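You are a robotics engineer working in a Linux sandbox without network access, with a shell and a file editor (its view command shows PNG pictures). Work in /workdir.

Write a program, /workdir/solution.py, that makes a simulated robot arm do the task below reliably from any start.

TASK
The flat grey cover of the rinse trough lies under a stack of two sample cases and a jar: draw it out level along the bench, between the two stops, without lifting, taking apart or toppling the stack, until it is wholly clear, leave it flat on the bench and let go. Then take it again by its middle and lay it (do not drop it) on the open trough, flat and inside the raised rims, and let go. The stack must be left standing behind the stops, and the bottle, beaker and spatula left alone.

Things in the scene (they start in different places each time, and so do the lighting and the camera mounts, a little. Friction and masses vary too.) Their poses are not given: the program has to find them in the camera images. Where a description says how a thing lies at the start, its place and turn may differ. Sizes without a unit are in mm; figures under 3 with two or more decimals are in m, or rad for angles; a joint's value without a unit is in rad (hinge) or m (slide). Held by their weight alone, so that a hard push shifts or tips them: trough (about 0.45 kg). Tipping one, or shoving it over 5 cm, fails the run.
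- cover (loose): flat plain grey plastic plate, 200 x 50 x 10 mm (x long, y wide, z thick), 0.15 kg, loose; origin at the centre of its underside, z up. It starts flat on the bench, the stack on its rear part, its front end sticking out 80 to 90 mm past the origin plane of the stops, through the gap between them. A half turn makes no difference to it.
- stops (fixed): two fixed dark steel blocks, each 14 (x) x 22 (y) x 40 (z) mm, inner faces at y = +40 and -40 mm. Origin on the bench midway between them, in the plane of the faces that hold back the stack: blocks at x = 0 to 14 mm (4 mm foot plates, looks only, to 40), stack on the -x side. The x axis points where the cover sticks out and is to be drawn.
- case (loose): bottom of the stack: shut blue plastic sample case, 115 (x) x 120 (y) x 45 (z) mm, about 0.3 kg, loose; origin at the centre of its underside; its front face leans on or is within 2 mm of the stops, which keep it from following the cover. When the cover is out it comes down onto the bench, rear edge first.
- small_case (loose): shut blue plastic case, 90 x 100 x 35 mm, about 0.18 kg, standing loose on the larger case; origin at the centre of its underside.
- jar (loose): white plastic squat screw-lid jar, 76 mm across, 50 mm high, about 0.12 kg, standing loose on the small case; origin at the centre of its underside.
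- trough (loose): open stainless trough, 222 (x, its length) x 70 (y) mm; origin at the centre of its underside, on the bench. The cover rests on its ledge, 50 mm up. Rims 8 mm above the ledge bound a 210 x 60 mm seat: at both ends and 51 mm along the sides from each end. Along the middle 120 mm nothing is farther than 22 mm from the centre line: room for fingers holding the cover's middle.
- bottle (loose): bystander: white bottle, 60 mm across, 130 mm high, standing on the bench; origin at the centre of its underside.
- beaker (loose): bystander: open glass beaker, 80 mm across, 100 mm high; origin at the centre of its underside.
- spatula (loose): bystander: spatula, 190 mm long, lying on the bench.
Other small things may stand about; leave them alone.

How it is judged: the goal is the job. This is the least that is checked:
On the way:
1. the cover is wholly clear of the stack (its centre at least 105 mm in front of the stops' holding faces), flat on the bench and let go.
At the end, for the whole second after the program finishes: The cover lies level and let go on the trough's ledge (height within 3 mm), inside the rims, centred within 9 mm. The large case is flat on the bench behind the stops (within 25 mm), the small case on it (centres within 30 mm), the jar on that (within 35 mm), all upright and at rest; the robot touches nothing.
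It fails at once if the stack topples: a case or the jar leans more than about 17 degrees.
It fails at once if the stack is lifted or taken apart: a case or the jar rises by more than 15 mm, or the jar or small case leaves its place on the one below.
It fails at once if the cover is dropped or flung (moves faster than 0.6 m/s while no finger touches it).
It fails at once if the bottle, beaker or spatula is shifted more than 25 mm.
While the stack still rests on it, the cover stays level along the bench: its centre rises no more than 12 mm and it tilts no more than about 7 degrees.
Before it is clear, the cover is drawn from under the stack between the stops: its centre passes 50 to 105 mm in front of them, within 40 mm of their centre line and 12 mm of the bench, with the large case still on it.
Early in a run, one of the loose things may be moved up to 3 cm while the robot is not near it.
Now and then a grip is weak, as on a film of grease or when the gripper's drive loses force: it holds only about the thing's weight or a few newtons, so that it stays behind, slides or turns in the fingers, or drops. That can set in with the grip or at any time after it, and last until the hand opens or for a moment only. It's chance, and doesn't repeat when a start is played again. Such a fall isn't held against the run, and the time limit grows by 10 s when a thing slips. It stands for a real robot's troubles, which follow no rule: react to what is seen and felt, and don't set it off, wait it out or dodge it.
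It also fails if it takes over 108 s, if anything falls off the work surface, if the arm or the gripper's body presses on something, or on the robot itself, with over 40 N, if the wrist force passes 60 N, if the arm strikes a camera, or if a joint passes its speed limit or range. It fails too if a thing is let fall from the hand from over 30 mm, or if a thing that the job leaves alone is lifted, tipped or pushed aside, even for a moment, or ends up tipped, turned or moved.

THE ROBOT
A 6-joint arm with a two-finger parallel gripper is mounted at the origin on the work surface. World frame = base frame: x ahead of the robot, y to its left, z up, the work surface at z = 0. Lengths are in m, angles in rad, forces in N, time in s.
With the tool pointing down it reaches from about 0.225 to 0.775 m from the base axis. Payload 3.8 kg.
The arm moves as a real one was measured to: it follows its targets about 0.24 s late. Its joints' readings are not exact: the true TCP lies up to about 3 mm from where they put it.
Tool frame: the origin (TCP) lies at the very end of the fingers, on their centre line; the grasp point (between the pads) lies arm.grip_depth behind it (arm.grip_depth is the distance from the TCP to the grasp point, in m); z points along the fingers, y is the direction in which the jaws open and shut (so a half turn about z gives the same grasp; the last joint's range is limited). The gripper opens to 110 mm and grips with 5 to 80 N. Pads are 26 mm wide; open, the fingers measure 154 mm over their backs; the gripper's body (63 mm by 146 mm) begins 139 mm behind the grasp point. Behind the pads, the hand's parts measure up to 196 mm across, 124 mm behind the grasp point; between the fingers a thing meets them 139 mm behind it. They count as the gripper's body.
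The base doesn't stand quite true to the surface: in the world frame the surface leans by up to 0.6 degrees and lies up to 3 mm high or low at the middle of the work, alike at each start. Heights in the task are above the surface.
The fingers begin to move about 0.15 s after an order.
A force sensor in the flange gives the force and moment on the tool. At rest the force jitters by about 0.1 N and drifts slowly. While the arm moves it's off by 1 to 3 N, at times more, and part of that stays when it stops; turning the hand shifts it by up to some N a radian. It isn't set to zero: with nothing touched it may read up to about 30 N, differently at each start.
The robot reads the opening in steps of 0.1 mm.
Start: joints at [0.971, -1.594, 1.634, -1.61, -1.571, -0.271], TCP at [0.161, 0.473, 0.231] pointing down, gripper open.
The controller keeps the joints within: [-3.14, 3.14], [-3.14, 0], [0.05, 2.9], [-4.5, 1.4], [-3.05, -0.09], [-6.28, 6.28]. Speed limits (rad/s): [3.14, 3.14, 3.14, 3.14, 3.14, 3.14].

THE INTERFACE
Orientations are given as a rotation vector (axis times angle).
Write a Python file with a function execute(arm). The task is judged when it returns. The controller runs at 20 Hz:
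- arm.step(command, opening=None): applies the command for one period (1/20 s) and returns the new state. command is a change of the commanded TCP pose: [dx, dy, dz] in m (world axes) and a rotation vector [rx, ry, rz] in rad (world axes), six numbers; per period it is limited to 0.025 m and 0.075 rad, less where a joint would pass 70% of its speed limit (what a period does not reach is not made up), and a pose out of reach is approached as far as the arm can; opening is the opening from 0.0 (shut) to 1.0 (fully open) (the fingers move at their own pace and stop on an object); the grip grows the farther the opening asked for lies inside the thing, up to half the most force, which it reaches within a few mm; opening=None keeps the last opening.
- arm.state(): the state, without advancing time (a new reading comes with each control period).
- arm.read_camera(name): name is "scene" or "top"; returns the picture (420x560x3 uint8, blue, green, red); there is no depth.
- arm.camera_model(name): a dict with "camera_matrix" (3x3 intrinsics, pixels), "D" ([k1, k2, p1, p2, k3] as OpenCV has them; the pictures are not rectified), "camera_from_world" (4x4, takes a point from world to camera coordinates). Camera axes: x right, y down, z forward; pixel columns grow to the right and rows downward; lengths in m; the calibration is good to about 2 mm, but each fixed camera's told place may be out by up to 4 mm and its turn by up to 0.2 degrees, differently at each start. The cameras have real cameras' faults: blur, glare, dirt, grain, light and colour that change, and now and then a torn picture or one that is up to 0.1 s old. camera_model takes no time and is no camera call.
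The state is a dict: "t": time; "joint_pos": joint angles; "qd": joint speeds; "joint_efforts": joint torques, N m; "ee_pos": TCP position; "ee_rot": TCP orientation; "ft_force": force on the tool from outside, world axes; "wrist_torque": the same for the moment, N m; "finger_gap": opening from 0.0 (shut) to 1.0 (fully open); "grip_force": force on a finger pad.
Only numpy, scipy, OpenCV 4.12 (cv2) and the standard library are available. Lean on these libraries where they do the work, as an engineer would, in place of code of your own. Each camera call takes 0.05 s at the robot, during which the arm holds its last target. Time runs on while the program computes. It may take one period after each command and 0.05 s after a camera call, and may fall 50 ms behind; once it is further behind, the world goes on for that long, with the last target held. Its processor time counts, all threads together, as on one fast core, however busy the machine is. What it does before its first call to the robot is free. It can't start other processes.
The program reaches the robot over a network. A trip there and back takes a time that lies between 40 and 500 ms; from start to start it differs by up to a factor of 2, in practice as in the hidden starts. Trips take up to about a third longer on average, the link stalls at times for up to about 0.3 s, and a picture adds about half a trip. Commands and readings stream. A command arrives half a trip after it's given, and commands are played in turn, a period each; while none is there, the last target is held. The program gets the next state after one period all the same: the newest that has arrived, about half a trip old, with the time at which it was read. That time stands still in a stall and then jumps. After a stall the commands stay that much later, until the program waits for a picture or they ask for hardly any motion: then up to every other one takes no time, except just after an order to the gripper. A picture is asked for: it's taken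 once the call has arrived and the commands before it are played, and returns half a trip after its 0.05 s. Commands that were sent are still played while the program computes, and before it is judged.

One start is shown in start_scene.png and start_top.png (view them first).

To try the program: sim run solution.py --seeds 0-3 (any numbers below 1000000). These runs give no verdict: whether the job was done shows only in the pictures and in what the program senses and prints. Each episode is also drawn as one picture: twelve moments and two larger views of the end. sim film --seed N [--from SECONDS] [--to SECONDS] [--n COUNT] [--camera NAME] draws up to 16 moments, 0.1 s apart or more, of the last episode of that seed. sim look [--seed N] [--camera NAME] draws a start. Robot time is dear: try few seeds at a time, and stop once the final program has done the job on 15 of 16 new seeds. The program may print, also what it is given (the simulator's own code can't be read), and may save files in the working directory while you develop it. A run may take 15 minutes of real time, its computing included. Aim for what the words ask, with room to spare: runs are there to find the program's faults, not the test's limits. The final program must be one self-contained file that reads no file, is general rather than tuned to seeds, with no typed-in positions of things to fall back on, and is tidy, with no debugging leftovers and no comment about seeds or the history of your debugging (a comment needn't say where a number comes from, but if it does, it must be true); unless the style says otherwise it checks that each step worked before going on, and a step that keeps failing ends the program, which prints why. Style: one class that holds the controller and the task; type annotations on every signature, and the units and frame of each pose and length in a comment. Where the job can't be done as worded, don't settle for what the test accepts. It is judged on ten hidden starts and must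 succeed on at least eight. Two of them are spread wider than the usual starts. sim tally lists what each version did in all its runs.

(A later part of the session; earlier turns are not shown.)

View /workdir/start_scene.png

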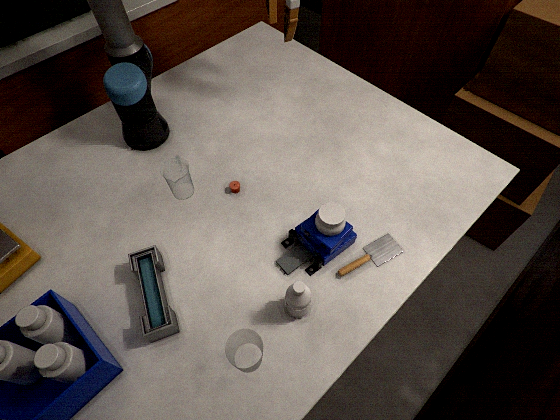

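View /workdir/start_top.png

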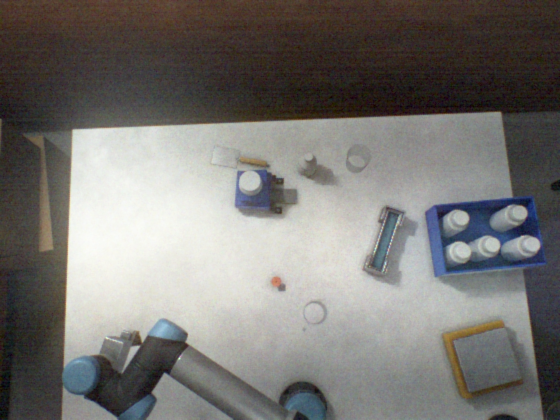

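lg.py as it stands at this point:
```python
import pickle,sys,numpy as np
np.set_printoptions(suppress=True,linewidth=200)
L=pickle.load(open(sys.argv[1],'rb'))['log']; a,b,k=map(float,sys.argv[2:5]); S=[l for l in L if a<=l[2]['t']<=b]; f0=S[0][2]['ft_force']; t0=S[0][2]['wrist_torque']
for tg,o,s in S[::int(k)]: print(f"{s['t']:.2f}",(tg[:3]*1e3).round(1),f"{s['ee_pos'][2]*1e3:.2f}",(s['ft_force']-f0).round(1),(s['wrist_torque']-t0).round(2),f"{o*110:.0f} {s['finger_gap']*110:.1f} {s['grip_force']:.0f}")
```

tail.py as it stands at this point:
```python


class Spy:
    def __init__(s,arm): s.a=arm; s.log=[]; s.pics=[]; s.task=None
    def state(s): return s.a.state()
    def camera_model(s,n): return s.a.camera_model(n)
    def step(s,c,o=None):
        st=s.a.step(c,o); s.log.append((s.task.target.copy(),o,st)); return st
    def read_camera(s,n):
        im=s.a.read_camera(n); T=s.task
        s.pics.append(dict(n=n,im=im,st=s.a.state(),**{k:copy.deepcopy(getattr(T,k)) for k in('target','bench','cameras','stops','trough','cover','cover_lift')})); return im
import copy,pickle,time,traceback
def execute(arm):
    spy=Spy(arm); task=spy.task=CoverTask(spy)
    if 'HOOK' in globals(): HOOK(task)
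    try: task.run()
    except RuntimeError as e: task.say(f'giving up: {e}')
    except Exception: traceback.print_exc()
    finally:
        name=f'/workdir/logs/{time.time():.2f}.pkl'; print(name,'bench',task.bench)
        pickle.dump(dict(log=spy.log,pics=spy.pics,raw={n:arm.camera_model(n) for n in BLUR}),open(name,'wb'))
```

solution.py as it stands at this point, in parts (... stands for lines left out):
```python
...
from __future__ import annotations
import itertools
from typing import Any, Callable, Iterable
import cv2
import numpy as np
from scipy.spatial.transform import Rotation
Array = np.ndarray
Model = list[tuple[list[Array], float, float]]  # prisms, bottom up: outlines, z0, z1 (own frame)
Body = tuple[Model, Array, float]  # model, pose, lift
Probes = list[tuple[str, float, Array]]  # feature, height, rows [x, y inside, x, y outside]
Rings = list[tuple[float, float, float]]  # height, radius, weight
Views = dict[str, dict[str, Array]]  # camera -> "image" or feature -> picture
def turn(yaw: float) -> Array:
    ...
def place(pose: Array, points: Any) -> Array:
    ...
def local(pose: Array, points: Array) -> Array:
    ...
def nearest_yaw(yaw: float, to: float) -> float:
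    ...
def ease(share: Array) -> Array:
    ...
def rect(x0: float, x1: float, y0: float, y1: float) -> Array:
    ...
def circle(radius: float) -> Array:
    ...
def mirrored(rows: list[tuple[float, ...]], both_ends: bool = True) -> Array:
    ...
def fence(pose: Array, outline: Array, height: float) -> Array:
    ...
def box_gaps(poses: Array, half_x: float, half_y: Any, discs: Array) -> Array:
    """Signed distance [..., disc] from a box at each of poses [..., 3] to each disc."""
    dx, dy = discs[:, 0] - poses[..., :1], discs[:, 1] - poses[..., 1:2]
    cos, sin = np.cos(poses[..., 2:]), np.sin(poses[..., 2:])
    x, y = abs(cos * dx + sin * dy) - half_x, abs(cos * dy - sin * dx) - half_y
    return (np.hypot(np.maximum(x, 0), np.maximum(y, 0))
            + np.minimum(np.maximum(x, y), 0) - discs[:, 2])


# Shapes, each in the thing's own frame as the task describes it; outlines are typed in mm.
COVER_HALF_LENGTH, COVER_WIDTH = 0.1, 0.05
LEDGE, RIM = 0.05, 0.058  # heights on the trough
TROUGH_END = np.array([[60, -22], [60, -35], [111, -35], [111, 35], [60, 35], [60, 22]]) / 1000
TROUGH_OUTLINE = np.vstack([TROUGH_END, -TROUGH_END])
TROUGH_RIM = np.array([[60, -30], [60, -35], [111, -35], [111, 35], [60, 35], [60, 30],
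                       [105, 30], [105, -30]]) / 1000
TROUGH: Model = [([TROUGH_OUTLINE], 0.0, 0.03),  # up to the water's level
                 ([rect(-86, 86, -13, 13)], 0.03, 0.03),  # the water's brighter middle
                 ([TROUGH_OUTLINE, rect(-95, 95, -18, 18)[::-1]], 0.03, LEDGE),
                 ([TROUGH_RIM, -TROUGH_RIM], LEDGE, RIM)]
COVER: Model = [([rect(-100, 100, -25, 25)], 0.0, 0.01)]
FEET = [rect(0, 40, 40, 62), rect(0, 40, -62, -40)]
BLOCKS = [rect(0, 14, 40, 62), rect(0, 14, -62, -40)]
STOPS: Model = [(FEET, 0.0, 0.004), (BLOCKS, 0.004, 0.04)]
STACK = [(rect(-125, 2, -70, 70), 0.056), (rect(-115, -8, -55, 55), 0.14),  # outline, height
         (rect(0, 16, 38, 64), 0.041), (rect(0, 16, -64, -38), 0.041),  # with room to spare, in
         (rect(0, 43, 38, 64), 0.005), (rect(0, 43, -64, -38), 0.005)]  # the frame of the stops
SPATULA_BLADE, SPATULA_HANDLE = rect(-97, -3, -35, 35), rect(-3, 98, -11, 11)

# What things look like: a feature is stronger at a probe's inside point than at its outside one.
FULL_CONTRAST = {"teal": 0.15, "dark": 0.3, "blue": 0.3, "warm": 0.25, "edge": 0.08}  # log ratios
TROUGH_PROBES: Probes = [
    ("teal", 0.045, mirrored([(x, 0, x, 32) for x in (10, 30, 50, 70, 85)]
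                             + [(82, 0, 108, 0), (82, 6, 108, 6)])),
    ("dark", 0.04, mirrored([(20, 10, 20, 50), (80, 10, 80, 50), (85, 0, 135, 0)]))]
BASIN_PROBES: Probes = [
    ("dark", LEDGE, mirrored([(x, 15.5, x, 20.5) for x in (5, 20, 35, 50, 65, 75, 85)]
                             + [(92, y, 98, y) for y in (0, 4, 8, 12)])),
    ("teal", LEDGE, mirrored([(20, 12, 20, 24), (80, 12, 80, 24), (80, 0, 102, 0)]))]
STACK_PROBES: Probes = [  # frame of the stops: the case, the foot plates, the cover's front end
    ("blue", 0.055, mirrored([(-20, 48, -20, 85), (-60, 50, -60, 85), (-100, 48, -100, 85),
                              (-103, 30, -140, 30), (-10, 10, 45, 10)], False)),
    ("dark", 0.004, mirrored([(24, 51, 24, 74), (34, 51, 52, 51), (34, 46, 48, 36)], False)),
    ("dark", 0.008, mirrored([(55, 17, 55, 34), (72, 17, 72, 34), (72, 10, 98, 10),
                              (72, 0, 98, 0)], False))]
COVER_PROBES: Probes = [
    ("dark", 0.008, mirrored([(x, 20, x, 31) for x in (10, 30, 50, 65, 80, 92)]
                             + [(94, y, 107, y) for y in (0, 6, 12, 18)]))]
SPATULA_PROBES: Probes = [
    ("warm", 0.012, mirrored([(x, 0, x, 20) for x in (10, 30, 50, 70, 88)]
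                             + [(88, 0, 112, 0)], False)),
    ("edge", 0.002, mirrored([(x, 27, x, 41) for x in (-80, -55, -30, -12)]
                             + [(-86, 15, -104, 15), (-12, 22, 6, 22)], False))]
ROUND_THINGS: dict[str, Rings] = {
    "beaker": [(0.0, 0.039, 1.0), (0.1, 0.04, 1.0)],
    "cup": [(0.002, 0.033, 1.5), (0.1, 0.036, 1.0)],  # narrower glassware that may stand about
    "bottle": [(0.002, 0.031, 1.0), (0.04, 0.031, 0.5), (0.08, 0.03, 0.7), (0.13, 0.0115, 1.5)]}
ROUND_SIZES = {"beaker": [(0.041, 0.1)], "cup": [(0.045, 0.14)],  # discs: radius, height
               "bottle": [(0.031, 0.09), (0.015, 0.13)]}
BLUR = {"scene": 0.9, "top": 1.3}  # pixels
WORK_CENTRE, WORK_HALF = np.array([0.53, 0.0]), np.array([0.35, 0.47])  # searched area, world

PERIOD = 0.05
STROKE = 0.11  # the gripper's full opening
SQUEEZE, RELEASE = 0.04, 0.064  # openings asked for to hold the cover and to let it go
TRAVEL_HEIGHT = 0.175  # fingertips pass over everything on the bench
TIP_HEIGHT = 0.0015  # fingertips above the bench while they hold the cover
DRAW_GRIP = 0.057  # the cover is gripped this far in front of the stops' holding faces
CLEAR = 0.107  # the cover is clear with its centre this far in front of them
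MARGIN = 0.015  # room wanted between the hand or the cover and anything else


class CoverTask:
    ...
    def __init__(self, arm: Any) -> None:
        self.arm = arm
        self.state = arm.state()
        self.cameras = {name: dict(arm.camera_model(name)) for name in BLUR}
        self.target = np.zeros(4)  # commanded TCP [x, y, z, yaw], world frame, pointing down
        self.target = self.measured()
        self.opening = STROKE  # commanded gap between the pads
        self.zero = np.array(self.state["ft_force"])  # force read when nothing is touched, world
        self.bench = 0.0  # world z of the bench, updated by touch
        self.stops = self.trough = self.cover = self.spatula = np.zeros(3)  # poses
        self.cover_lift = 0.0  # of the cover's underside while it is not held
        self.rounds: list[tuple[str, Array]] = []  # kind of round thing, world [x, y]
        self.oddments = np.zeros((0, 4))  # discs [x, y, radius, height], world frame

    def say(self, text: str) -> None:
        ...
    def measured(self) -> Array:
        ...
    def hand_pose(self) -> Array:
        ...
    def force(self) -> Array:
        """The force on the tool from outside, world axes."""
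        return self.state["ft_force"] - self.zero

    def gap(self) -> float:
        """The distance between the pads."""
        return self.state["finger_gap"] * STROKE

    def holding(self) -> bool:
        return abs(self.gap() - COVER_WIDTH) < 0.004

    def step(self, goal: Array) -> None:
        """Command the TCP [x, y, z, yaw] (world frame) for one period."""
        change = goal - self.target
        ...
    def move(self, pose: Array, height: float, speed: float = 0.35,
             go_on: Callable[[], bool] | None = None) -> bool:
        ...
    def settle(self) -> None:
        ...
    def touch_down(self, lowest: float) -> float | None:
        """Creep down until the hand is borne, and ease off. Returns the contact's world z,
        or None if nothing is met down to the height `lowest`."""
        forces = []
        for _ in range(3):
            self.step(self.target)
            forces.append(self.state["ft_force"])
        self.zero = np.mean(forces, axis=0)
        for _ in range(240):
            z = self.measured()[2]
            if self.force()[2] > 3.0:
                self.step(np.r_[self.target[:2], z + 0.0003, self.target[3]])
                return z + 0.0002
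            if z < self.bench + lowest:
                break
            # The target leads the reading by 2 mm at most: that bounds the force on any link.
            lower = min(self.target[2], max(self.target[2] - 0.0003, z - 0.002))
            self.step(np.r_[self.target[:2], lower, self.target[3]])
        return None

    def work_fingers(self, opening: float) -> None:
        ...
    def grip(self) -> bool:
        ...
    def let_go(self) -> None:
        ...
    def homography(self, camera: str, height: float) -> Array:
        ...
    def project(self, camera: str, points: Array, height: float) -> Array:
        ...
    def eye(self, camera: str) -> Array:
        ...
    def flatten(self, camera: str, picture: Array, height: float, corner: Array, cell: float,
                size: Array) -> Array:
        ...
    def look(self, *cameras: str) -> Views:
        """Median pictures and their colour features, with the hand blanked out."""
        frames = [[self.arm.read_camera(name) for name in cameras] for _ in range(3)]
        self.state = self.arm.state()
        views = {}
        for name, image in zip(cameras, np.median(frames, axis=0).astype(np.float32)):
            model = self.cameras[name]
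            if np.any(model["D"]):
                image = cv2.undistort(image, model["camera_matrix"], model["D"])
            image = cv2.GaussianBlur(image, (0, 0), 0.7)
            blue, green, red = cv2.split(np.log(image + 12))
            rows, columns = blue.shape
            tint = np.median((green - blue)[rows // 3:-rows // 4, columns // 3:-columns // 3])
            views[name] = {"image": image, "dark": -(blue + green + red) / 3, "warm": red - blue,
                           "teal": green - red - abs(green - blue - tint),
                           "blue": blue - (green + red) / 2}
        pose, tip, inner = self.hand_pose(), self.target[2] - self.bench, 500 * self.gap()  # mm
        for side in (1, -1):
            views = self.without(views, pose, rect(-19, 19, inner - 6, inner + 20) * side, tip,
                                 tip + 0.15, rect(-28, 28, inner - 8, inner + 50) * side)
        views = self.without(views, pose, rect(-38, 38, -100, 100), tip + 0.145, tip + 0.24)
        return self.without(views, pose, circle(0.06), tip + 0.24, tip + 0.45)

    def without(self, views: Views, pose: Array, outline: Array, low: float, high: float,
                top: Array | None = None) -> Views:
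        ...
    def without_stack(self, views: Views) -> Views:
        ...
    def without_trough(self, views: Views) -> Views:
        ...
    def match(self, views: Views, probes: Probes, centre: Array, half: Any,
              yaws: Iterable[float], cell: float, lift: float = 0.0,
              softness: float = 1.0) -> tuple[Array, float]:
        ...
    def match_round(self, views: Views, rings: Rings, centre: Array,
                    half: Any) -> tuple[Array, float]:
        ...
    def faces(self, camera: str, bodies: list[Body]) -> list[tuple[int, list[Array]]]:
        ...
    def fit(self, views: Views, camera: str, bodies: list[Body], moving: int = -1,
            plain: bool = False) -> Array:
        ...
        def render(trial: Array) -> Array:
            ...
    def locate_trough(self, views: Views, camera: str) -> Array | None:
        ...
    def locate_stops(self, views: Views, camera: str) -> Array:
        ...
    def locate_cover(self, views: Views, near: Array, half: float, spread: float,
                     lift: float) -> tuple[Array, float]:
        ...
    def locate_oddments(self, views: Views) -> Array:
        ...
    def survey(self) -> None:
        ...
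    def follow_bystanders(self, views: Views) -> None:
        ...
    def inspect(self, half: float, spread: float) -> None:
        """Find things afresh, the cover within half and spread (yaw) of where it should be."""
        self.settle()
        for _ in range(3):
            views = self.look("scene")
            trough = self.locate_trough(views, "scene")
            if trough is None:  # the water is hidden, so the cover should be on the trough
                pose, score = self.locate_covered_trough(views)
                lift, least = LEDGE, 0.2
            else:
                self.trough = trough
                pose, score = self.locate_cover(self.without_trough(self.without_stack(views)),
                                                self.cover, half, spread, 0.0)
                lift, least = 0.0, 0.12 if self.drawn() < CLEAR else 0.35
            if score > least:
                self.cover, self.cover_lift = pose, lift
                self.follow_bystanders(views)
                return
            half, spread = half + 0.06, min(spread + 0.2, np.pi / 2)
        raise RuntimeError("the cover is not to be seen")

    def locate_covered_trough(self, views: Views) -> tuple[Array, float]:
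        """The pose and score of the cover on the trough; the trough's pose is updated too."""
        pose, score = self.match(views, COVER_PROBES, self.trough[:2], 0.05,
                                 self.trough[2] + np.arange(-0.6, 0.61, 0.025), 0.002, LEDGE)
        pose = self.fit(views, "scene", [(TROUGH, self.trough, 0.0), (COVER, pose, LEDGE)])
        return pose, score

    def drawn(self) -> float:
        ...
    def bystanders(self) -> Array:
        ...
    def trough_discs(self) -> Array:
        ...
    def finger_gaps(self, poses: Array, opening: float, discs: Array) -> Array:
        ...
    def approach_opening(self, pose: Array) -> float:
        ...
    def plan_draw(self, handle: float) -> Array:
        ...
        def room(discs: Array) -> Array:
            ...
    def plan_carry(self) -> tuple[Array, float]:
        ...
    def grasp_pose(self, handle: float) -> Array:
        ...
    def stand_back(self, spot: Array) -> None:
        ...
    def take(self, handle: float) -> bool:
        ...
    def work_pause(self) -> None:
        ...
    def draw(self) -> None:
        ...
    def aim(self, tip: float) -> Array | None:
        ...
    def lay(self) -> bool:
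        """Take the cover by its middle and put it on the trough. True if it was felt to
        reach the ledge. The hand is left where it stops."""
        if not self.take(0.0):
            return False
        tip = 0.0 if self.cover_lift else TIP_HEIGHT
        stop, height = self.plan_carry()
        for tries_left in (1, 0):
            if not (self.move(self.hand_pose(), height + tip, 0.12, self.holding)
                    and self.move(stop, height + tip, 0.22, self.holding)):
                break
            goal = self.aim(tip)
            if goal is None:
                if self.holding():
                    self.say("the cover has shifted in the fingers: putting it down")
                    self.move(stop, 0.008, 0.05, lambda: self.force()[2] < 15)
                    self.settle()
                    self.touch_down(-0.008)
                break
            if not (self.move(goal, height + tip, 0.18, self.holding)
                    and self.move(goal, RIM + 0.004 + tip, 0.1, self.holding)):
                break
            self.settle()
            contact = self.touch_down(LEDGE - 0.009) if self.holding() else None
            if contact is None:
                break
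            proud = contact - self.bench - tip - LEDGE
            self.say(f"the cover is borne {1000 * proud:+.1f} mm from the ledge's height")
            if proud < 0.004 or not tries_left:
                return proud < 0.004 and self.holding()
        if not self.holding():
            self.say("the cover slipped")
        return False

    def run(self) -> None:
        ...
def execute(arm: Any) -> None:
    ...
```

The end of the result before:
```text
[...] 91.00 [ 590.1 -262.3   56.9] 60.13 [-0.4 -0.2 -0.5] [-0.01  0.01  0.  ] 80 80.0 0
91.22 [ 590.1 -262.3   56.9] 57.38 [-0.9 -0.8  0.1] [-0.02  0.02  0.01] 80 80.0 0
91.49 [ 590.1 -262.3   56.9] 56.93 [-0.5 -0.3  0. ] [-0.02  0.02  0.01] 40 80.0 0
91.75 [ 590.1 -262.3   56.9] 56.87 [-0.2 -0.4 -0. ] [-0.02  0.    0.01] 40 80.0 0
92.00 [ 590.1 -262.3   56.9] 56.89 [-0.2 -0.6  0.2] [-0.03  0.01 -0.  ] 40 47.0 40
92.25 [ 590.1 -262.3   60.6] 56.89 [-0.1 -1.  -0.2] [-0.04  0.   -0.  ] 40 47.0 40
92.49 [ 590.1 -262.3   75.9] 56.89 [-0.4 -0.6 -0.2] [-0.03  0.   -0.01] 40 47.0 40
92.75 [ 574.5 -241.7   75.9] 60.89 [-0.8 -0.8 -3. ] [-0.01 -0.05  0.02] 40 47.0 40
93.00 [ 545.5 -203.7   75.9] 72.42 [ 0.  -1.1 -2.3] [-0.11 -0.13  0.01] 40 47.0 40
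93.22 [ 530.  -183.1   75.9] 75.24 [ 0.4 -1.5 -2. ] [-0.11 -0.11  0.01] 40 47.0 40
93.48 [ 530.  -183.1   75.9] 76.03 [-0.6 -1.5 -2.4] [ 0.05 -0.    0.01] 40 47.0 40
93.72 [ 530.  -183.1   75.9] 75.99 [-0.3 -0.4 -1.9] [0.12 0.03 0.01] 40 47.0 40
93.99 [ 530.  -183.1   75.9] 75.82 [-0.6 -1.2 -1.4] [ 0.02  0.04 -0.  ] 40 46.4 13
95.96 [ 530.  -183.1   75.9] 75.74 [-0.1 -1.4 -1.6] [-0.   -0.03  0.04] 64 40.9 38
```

```bash
cd /workdir; python3 lg.py logs/1799223623.25.pkl 93.6 96.6 1; python3 - <<'E'
import pickle
L=pickle.load(open('logs/1799223623.25.pkl','rb'))
for p in L['pics'][-6:]: s=p['st']; print(s['t'],s['finger_gap']*110,s['grip_force'])
E
python3 lg.py logs/1799223623.25.pkl 52 55.2 4; sim film --seed 1 --from 93.5 --to 97 --n 8
```

View /workdir/pics/part_1_0.png

```text
93.60 [ 530.  -183.1   75.9] 76.07 [0. 0. 0.] [0. 0. 0.] 40 47.0 40
93.65 [ 530.  -183.1   75.9] 76.05 [0.  1.  0.2] [ 0.01 -0.01 -0.  ] 40 47.0 40
93.69 [ 530.  -183.1   75.9] 76.02 [ 0.1  0.6 -0. ] [ 0.   -0.   -0.01] 40 47.0 40
93.72 [ 530.  -183.1   75.9] 75.99 [ 0.6  0.7 -0.1] [-0.02 -0.02 -0.  ] 40 47.0 40
93.80 [ 530.  -183.1   75.9] 75.93 [ 0.4  0.4 -0.1] [-0.06 -0.06 -0.  ] 40 47.0 40
93.84 [ 530.  -183.1   75.9] 75.90 [0.6 0.6 0.5] [-0.09 -0.05  0.  ] 40 47.0 40
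93.90 [ 530.  -183.1   75.9] 75.88 [ 0.9  0.  -0.2] [-0.09 -0.07  0.  ] 40 47.0 40
93.95 [ 530.  -183.1   75.9] 75.83 [ 0.1 -0.1  0.2] [-0.07 -0.01 -0.01] 40 45.6 23
93.99 [ 530.  -183.1   75.9] 75.82 [ 0.3 -0.1  0.4] [-0.11 -0.02 -0.02] 40 46.4 13
94.03 [ 530.  -183.1   75.9] 75.78 [ 0.8 -0.2 -0.3] [-0.08 -0.16  0.01] 40 43.6 29
95.79 [ 530.  -183.1   75.9] 75.74 [ 0.4 -0.  -0.1] [-0.13 -0.1   0.01] 64 40.9 38
95.86 [ 530.  -183.1   75.9] 75.74 [ 1.1 -0.6 -0.2] [-0.14 -0.1   0.01] 64 40.9 38
95.89 [ 530.  -183.1   75.9] 75.74 [ 0.7 -0.6  0.1] [-0.14 -0.1   0.01] 64 40.9 38
95.96 [ 530.  -183.1   75.9] 75.74 [ 0.8 -0.3  0.2] [-0.14 -0.09  0.02] 64 40.9 38
96.01 [ 530.  -183.1   75.9] 75.74 [ 0.7 -0.3  0.1] [-0.14 -0.09  0.01] 64 40.9 38
96.04 [ 530.  -183.1   75.9] 75.74 [ 0.6 -0.2  0.2] [-0.14 -0.09  0.  ] 64 40.9 38
96.08 [ 530.  -183.1   75.9] 75.74 [ 0.5 -0.3  0.2] [-0.14 -0.09  0.01] 64 40.9 38
96.15 [ 530.  -183.1   75.9] 75.74 [ 0.9 -0.2  0.4] [-0.14 -0.09  0.01] 64 40.9 38
96.20 [ 530.  -183.1   75.9] 75.74 [ 0.9 -0.5  0.3] [-0.14 -0.1   0.02] 64 40.9 38
96.26 [ 530.  -183.1   75.9] 75.74 [ 0.7 -0.4 -0.3] [-0.13 -0.08  0.01] 64 42.6 18
96.29 [ 530.  -183.1   75.9] 75.75 [ 0.8 -0.5  1.6] [-0.13 -0.04  0.  ] 64 50.0 0
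96.36 [ 530.  -183.1   75.9] 75.84 [ 0.6 -0.2  1.8] [-0.14 -0.06  0.01] 64 60.6 0
96.39 [ 530.  -183.1   75.9] 75.86 [ 0.3 -0.1  1.6] [-0.14 -0.06  0.01] 64 62.4 0
96.46 [ 530.  -183.1   75.9] 75.87 [ 0.7 -0.5  1.8] [-0.15 -0.04  0.  ] 64 63.6 0
96.51 [ 530.  -183.1   75.9] 75.87 [ 0.9 -0.1  1.9] [-0.15 -0.06  0.  ] 64 63.8 0
96.54 [ 530.  -183.1   75.9] 75.87 [ 0.9 -0.5  1.5] [-0.15 -0.05 -0.  ] 64 63.9 0
96.60 [ 530.  -183.1   75.9] 75.87 [ 0.9 -0.4  1.5] [-0.14 -0.05  0.01] 64 63.9 0
94.6417 40.854298642533934 38.34241971373558
95.2 40.854298642533934 38.34261193871498
95.7583 40.854298642533934 38.342431113123894
99.2167 63.93339366515837 0.0
99.8 63.93339366515837 0.0
100.3583 63.93339366515837 0.0
52.02 [ 590.4 -263.2   56.1] 57.45 [0. 0. 0.] [0. 0. 0.] 80 80.0 0
52.22 [ 590.4 -263.2   56.1] 56.33 [ 0.3  0.3 -0.1] [-0.01  0.01 -0.  ] 40 80.0 0
52.40 [ 590.4 -263.2   56.1] 56.13 [0.5 0.1 0.2] [-0.02  0.01 -0.  ] 40 80.0 0
52.59 [ 590.4 -263.2   56.1] 56.08 [0.4 0.  0.1] [-0.01  0.02 -0.  ] 40 80.0 0
52.79 [ 590.4 -263.2   56.1] 56.11 [-0.8 -1.6 -0.1] [-0.48  0.21 -0.01] 40 50.2 1
53.01 [ 590.4 -263.2   56.1] 56.11 [ 0.1 -0.2  0.7] [-0.05  0.01 -0.02] 40 47.2 40
53.21 [ 590.4 -263.2   63.6] 56.11 [0.2 0.2 0.3] [-0.05  0.   -0.03] 40 47.2 40
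53.42 [ 590.4 -263.2   75.1] 56.11 [0.  0.  0.4] [-0.05 -0.01 -0.02] 40 47.2 40
53.62 [ 579.9 -249.3   75.1] 58.38 [ 0.6 -0.3 -2.6] [-0.08 -0.08  0.03] 40 47.2 40
53.81 [ 557.5 -219.7   75.1] 68.01 [ 0.1  0.2 -1.8] [-0.02 -0.05 -0.  ] 40 47.2 40
54.02 [ 536.8 -192.3   75.1] 73.50 [ 1.  -0.6 -1.8] [-0.14 -0.13 -0.01] 40 47.2 40
54.21 [ 530.6 -184.1   75.1] 74.79 [ 0.9  0.1 -1.1] [-0.06 -0.08  0.01] 40 47.2 40
54.42 [ 530.6 -184.1   75.1] 75.25 [ 1.4 -0.1 -0.9] [ 0.06  0.   -0.  ] 40 47.2 40
54.59 [ 530.6 -184.1   75.1] 75.22 [ 0.7  0.6 -1.7] [0.13 0.06 0.01] 40 47.2 40
54.82 [ 530.6 -184.1   75.1] 75.06 [ 0.7  0.1 -1.9] [ 0.03 -0.01 -0.  ] 40 47.2 40
picture: /workdir/pics/part_1_1.png
```

```text
The path /workdir/pics/part_1_0.png does not exist. Please provide a valid path.
```

View /workdir/pics/part_1_1.png

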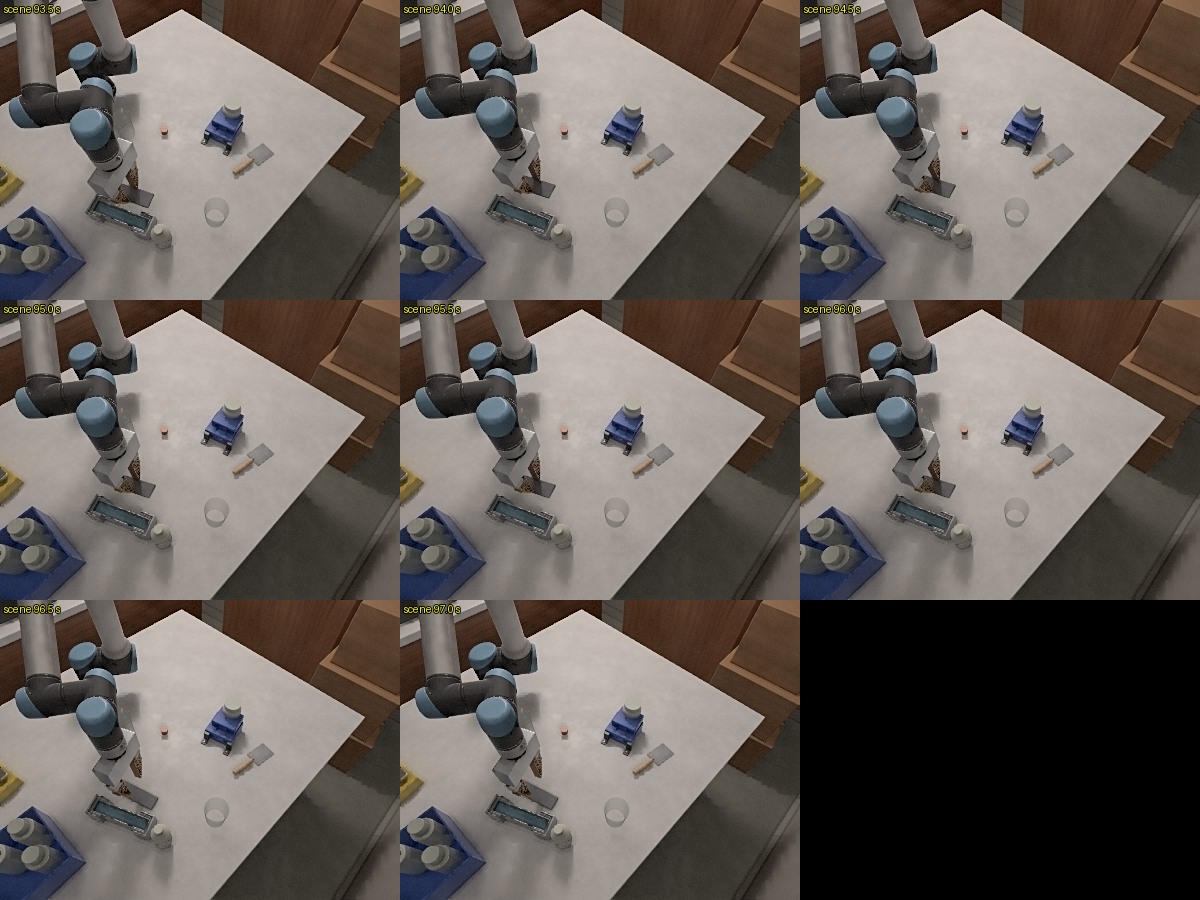

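```bash
cd /workdir; python3 - <<'E'
exec(open('ed.py').read())
between("    def holding(self)","    def step(",'''    def loaded(self) -> bool:
        """Whether anything at all keeps the squeezing fingers apart."""
        return self.opening == SQUEEZE and self.gap() > SQUEEZE + 0.002

    def holding(self) -> bool:
        """Whether the cover sits squarely between the pads, which give a little."""
        return -0.005 < self.gap() - COVER_WIDTH < 0.003

''')
rep("SQUEEZE, RELEASE = 0.04, 0.064","SQUEEZE, RELEASE = 0.035, 0.064")
rep("TIP_HEIGHT = 0.0015","TIP_HEIGHT = 0.001")
rep('''        self.zero = np.mean(forces, axis=0)
        for _ in range(240):''','''        self.zero, loaded = np.mean(forces, axis=0), self.loaded()
        for _ in range(400):''')
rep("if z < self.bench + lowest:","if z < self.bench + lowest or (loaded and not self.loaded()):")
rep("or None if nothing is met down to the height `lowest`.","or None if nothing is met down to the height `lowest` or the load is lost.")
rep('''            views[name] = {"image": image, "dark": -(blue + green + red) / 3, "warm": red - blue,
                           "teal": green - red - abs(green - blue - tint),
                           "blue": blue - (green + red) / 2}''','''            dark = -(blue + green + red) / 3
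            relief = cv2.morphologyEx(dark, cv2.MORPH_GRADIENT, np.ones((3, 3)))
            views[name] = {"image": image, "dark": dark, "warm": red - blue,
                           "teal": green - red - abs(green - blue - tint),
                           "blue": blue - (green + red) / 2, "even": -np.log(relief + 0.04)}''')
rep('''FULL_CONTRAST = {"teal": 0.15, "dark": 0.3, "blue": 0.3, "warm": 0.25, "edge": 0.08}  # log ratios''','''FULL_CONTRAST = {"teal": 0.15, "dark": 0.3, "blue": 0.3, "warm": 0.25, "edge": 0.08, "even": 1.2}''')
rep("SPATULA_PROBES: Probes = [",'''LAID_COVER_PROBES: Probes = [  # against steel the cover may be lighter or darker, but it is even
    ("even", 0.01, mirrored([(x, 17, x, 26) for x in (10, 30, 50, 65, 78, 90)]
                            + [(91, y, 101, y) for y in (0, 6, 12, 17)]))]
SPATULA_PROBES: Probes = [''')
between("        pose, score = self.match(views, COVER_PROBES, self.trough[:2]","    def drawn",'''        pose, score = self.match(views, LAID_COVER_PROBES, self.trough[:2], 0.05,
                                 self.trough[2] + np.linspace(-0.6, 0.6, 61), 0.0015, LEDGE)
        self.first=pose
        pose = self.fit(views, "scene", [(TROUGH, self.trough, 0.0), (COVER, pose, LEDGE)])
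        return pose, score

''')
rep("The pose and score of the cover on the trough; the trough's pose is updated too.","The pose and score of the cover where it lies on the trough.")
between("        for tries_left in (1, 0):","    def run(",'''        for tries_left in (1, 0):
            if not (self.move(self.hand_pose(), height + tip, 0.12, self.loaded)
                    and self.move(stop, height + tip, 0.22, self.loaded)):
                break
            goal = self.aim(tip)
            if goal is None:
                break
            if not (self.move(goal, height + tip, 0.18, self.loaded)
                    and self.move(goal, RIM + 0.005 + tip, 0.1, self.loaded)):
                break
            self.settle()
            contact = self.touch_down(-0.008) if self.loaded() else None
            if contact is None:
                break
            proud = contact - self.bench - tip - LEDGE
            self.say(f"the cover is borne {1000 * proud:+.1f} mm from the ledge's height")
            if proud < 0.005 or not tries_left:
                return abs(proud) < 0.005 and self.holding()
        if self.loaded():
            self.say("the cover has shifted in the fingers: putting it down")
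            self.zero = self.state["ft_force"]
            self.move(self.hand_pose(), 0.012, 0.04, lambda: self.force()[2] < 12)
            self.touch_down(-0.008)
        else:
            self.say("the cover slipped out of the fingers")
        return False

''')
save()
E
python3 - <<'E'
s=open('tail.py').read()
s=s.replace("spy=Spy(arm);","raw={n:arm.camera_model(n) for n in BLUR}; spy=Spy(arm);").replace("raw={n:arm.camera_model(n) for n in BLUR}),open","raw=raw),open")
open('tail.py','w').write(s)
E
cat > rp.py <<'E'
import pickle,sys,glob,numpy as np,cv2
from solution import *
class Fake:
    def __init__(s,P): s.P=P; s.n=-1
    def state(s): return s.P[0]['st']
    def camera_model(s,n): return s.P[0]['cameras'][n]
    def read_camera(s,n): s.n+=1; return s.P[s.n%3]['im']
def looks(f):
    P=[p for p in pickle.load(open(f,'rb'))['pics'] if p['n']=='scene']
    for i in range(3,len(P)-2,3):
        T=CoverTask(Fake(P[i:i+3]))
        for k in('target','bench','stops','trough','cover','cover_lift'): setattr(T,k,P[i][k])
        yield T,T.look('scene')
def crop(T,v,polys,c):
    im=v['scene']['image']; u=T.project('scene',c[None,:2],.05)[0]; o=cv2.getRectSubPix(im,(121,121),tuple(u)); o=cv2.resize(np.clip(o*200/np.percentile(o,80),0,255).astype(np.uint8),None,fx=4,fy=4,interpolation=cv2.INTER_CUBIC)
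    for p,poly,z,col in polys:
        for q in (T.project('scene',place(p,poly),z)-u+60.5)*4-.5: cv2.circle(o,tuple(np.rint(q).astype(int).tolist()),2,col,-1)
    return o
def save(I,n=4):
    while len(I)%n: I.append(I[0]*0)
    cv2.imwrite('z.png',np.vstack([np.hstack(I[i:i+n]) for i in range(0,len(I),n)]))
if __name__=='__main__':
    I=[]; C=COVER[0][0][0]
    for f in sys.argv[1:]:
        for T,v in looks(f):
            if T.locate_trough(v,'scene') is not None: continue
            p,s=T.locate_covered_trough(v); r=lambda p:np.r_[local(T.trough,p[:2])*1e3,np.degrees(p[2]-T.trough[2])].round(1)
            print(f,round(T.state['t'],1),r(getattr(T,'first',p)),r(p),round(s,2))
            I.append(crop(T,v,[(getattr(T,'first',p),C,.06,(0,0,255)),(p,C,.06,(0,255,0)),(T.trough,rect(-111,111,-35,35),.058,(255,255,0))],p))
    save(I)
E
python3 rp.py logs/*.pkl
cat > hook.py <<'E'
def HOOK(task):
    aim=task.aim; lay=task.lay; k=int(task.cameras['scene']['camera_from_world'][0,3]*1e6)%4
    offs=[[(.009,0),(0,.009)],[(0,-.009),(-.009,0)],[(-.008,0),(.014,.012)],[(0,.008),(.009,0)]][k]
    def aim2(tip):
        g=aim(tip)
        if offs and g is not None:
            o=offs.pop(0); print('offset',o,'hand-trough yaw',round(g[2]-task.trough[2],1)); g[:2]=place(g,o)
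        return g
    task.aim=aim2
E
cat solution.py hook.py tail.py > dev.py; sim run dev.py --seeds 2-4
```

```text
logs/1799223623.25.pkl 48.1 [-2.1  2.6  0. ] [-1.1  0.9 -0.3] 0.79
logs/1799223623.25.pkl 87.2 [-6.1  1.1  3.4] [-10.1   1.9   0.5] 0.78
seed 2: ran (68.28 s, 3.53 s of it while the program computed)
  peaks (forces smoothed over 0.04 s; joint_speed as a share of its limit): {'wrist_N': 18.73, 'joint_speed': 0.23}
  printed:
      2.4 s  stops at [0.614 0.188 4.479], trough at [ 0.475 -0.245  0.209]
      7.9 s  drawing to 136 mm, swung by 0 deg; room 42 mm to bystanders and 100 mm to the trough
     23.1 s  the cover lies 143 mm in front of the stops
     34.2 s  the cover is seen [-6.6  1.1] mm and -1.0 deg from the hand, score 0.49
     34.2 s  trough moved [ 0.3  0.1 -0.1]
    offset (0, -0.009) hand-trough yaw -3.1
     37.9 s  the cover is borne +9.1 mm from the ledge's height
     41.0 s  the cover is seen [-6.5 -0.3] mm and -1.6 deg from the hand, score 0.49
     41.0 s  trough moved [-0.1 -0.1 -0. ]
    offset (-0.009, 0) hand-trough yaw -3.1
     45.9 s  the cover is borne +5.0 mm from the ledge's height
     50.0 s  the cover lies [10.   0.3] mm and -0.1 deg from the trough's centre, on it
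     56.5 s  the cover is seen [2.8 1.2] mm and 0.6 deg from the hand, score 0.45
     56.5 s  trough moved [-0.7  0.1  0. ]
     62.5 s  the cover is borne -0.0 mm from the ledge's height
     66.6 s  the cover lies [2.8 0.9] mm and 0.2 deg from the trough's centre, on it
     66.6 s  done
    /workdir/logs/1799223817.80.pkl bench 0.001867772084468524
seed 3: ran (49.78 s, 2.41 s of it while the program computed)
  peaks (forces smoothed over 0.04 s; joint_speed as a share of its limit): {'wrist_N': 13.54, 'joint_speed': 0.4}
  printed:
      2.1 s  stops at [0.553 0.255 4.77 ], trough at [ 0.545 -0.12   3.037]
      6.8 s  drawing to 136 mm, swung by 0 deg; room 100 mm to bystanders and 100 mm to the trough
     21.8 s  the cover lies 135 mm in front of the stops
     32.6 s  the cover is seen [-8.4 -3.3] mm and -0.4 deg from the hand, score 0.45
     32.6 s  trough moved [ 0.5 -0.9  0.2]
    offset (0, 0.008) hand-trough yaw -3.1
     36.3 s  the cover is borne +9.4 mm from the ledge's height
     39.4 s  the cover is seen [-8.4 -1.3] mm and -0.3 deg from the hand, score 0.45
     39.4 s  trough moved [ 0.5 -0.1 -0.1]
    offset (0.009, 0) hand-trough yaw -3.1
     44.1 s  the cover is borne +6.3 mm from the ledge's height
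     48.1 s  the cover lies [-2.   0.2] mm and -0.8 deg from the trough's centre, on it
     48.1 s  done
    /workdir/logs/1799223806.30.pkl bench 0.0011623505101377384
seed 4: ran (107.67 s, 3.83 s of it while the program computed)
  peaks (forces smoothed over 0.04 s; joint_speed as a share of its limit): {'wrist_N': 20.68, 'joint_speed': 0.45}
  printed:
      2.4 s  stops at [0.537 0.198 4.469], trough at [ 0.465 -0.27   2.827]
      8.0 s  drawing to 136 mm, swung by 0 deg; room 42 mm to bystanders and 100 mm to the trough
     23.3 s  the cover lies 136 mm in front of the stops
     34.9 s  the cover is seen [ 0.6 24.7] mm and -16.7 deg from the hand, score 0.40
     34.9 s  the cover has shifted in the fingers: putting it down
     45.1 s  the cover lies [  45.8 -127.6] mm and -0.7 deg from the trough's centre, on the bench
     54.9 s  the cover is seen [ 5.  22.9] mm and -14.9 deg from the hand, score 0.43
     54.9 s  the cover has shifted in the fingers: putting it down
     65.2 s  the cover lies [ 33.1 -98.1] mm and -1.1 deg from the trough's centre, on the bench
     74.8 s  the cover is seen [-20.2  20.8] mm and -13.8 deg from the hand, score 0.37
     74.8 s  the cover has shifted in the fingers: putting it down
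     85.4 s  the cover lies [  29.6 -102.6] mm and 4.8 deg from the trough's centre, on the bench
     95.4 s  the cover is seen [-11.   26.5] mm and -21.1 deg from the hand, score 0.31
     95.4 s  the cover has shifted in the fingers: putting it down
    105.8 s  the cover lies [  50.3 -102.7] mm and 0.2 deg from the trough's centre, on the bench
    105.8 s  giving up: the cover does not settle on the ledge
    /workdir/logs/1799223847.67.pkl bench 0.002544885066329454
seed 2 drawn, picture: /workdir/pics/film_42_2.png
seed 3 drawn, picture: /workdir/pics/film_42_3.png
seed 4 drawn, picture: /workdir/pics/film_42_4.png
3 run
```

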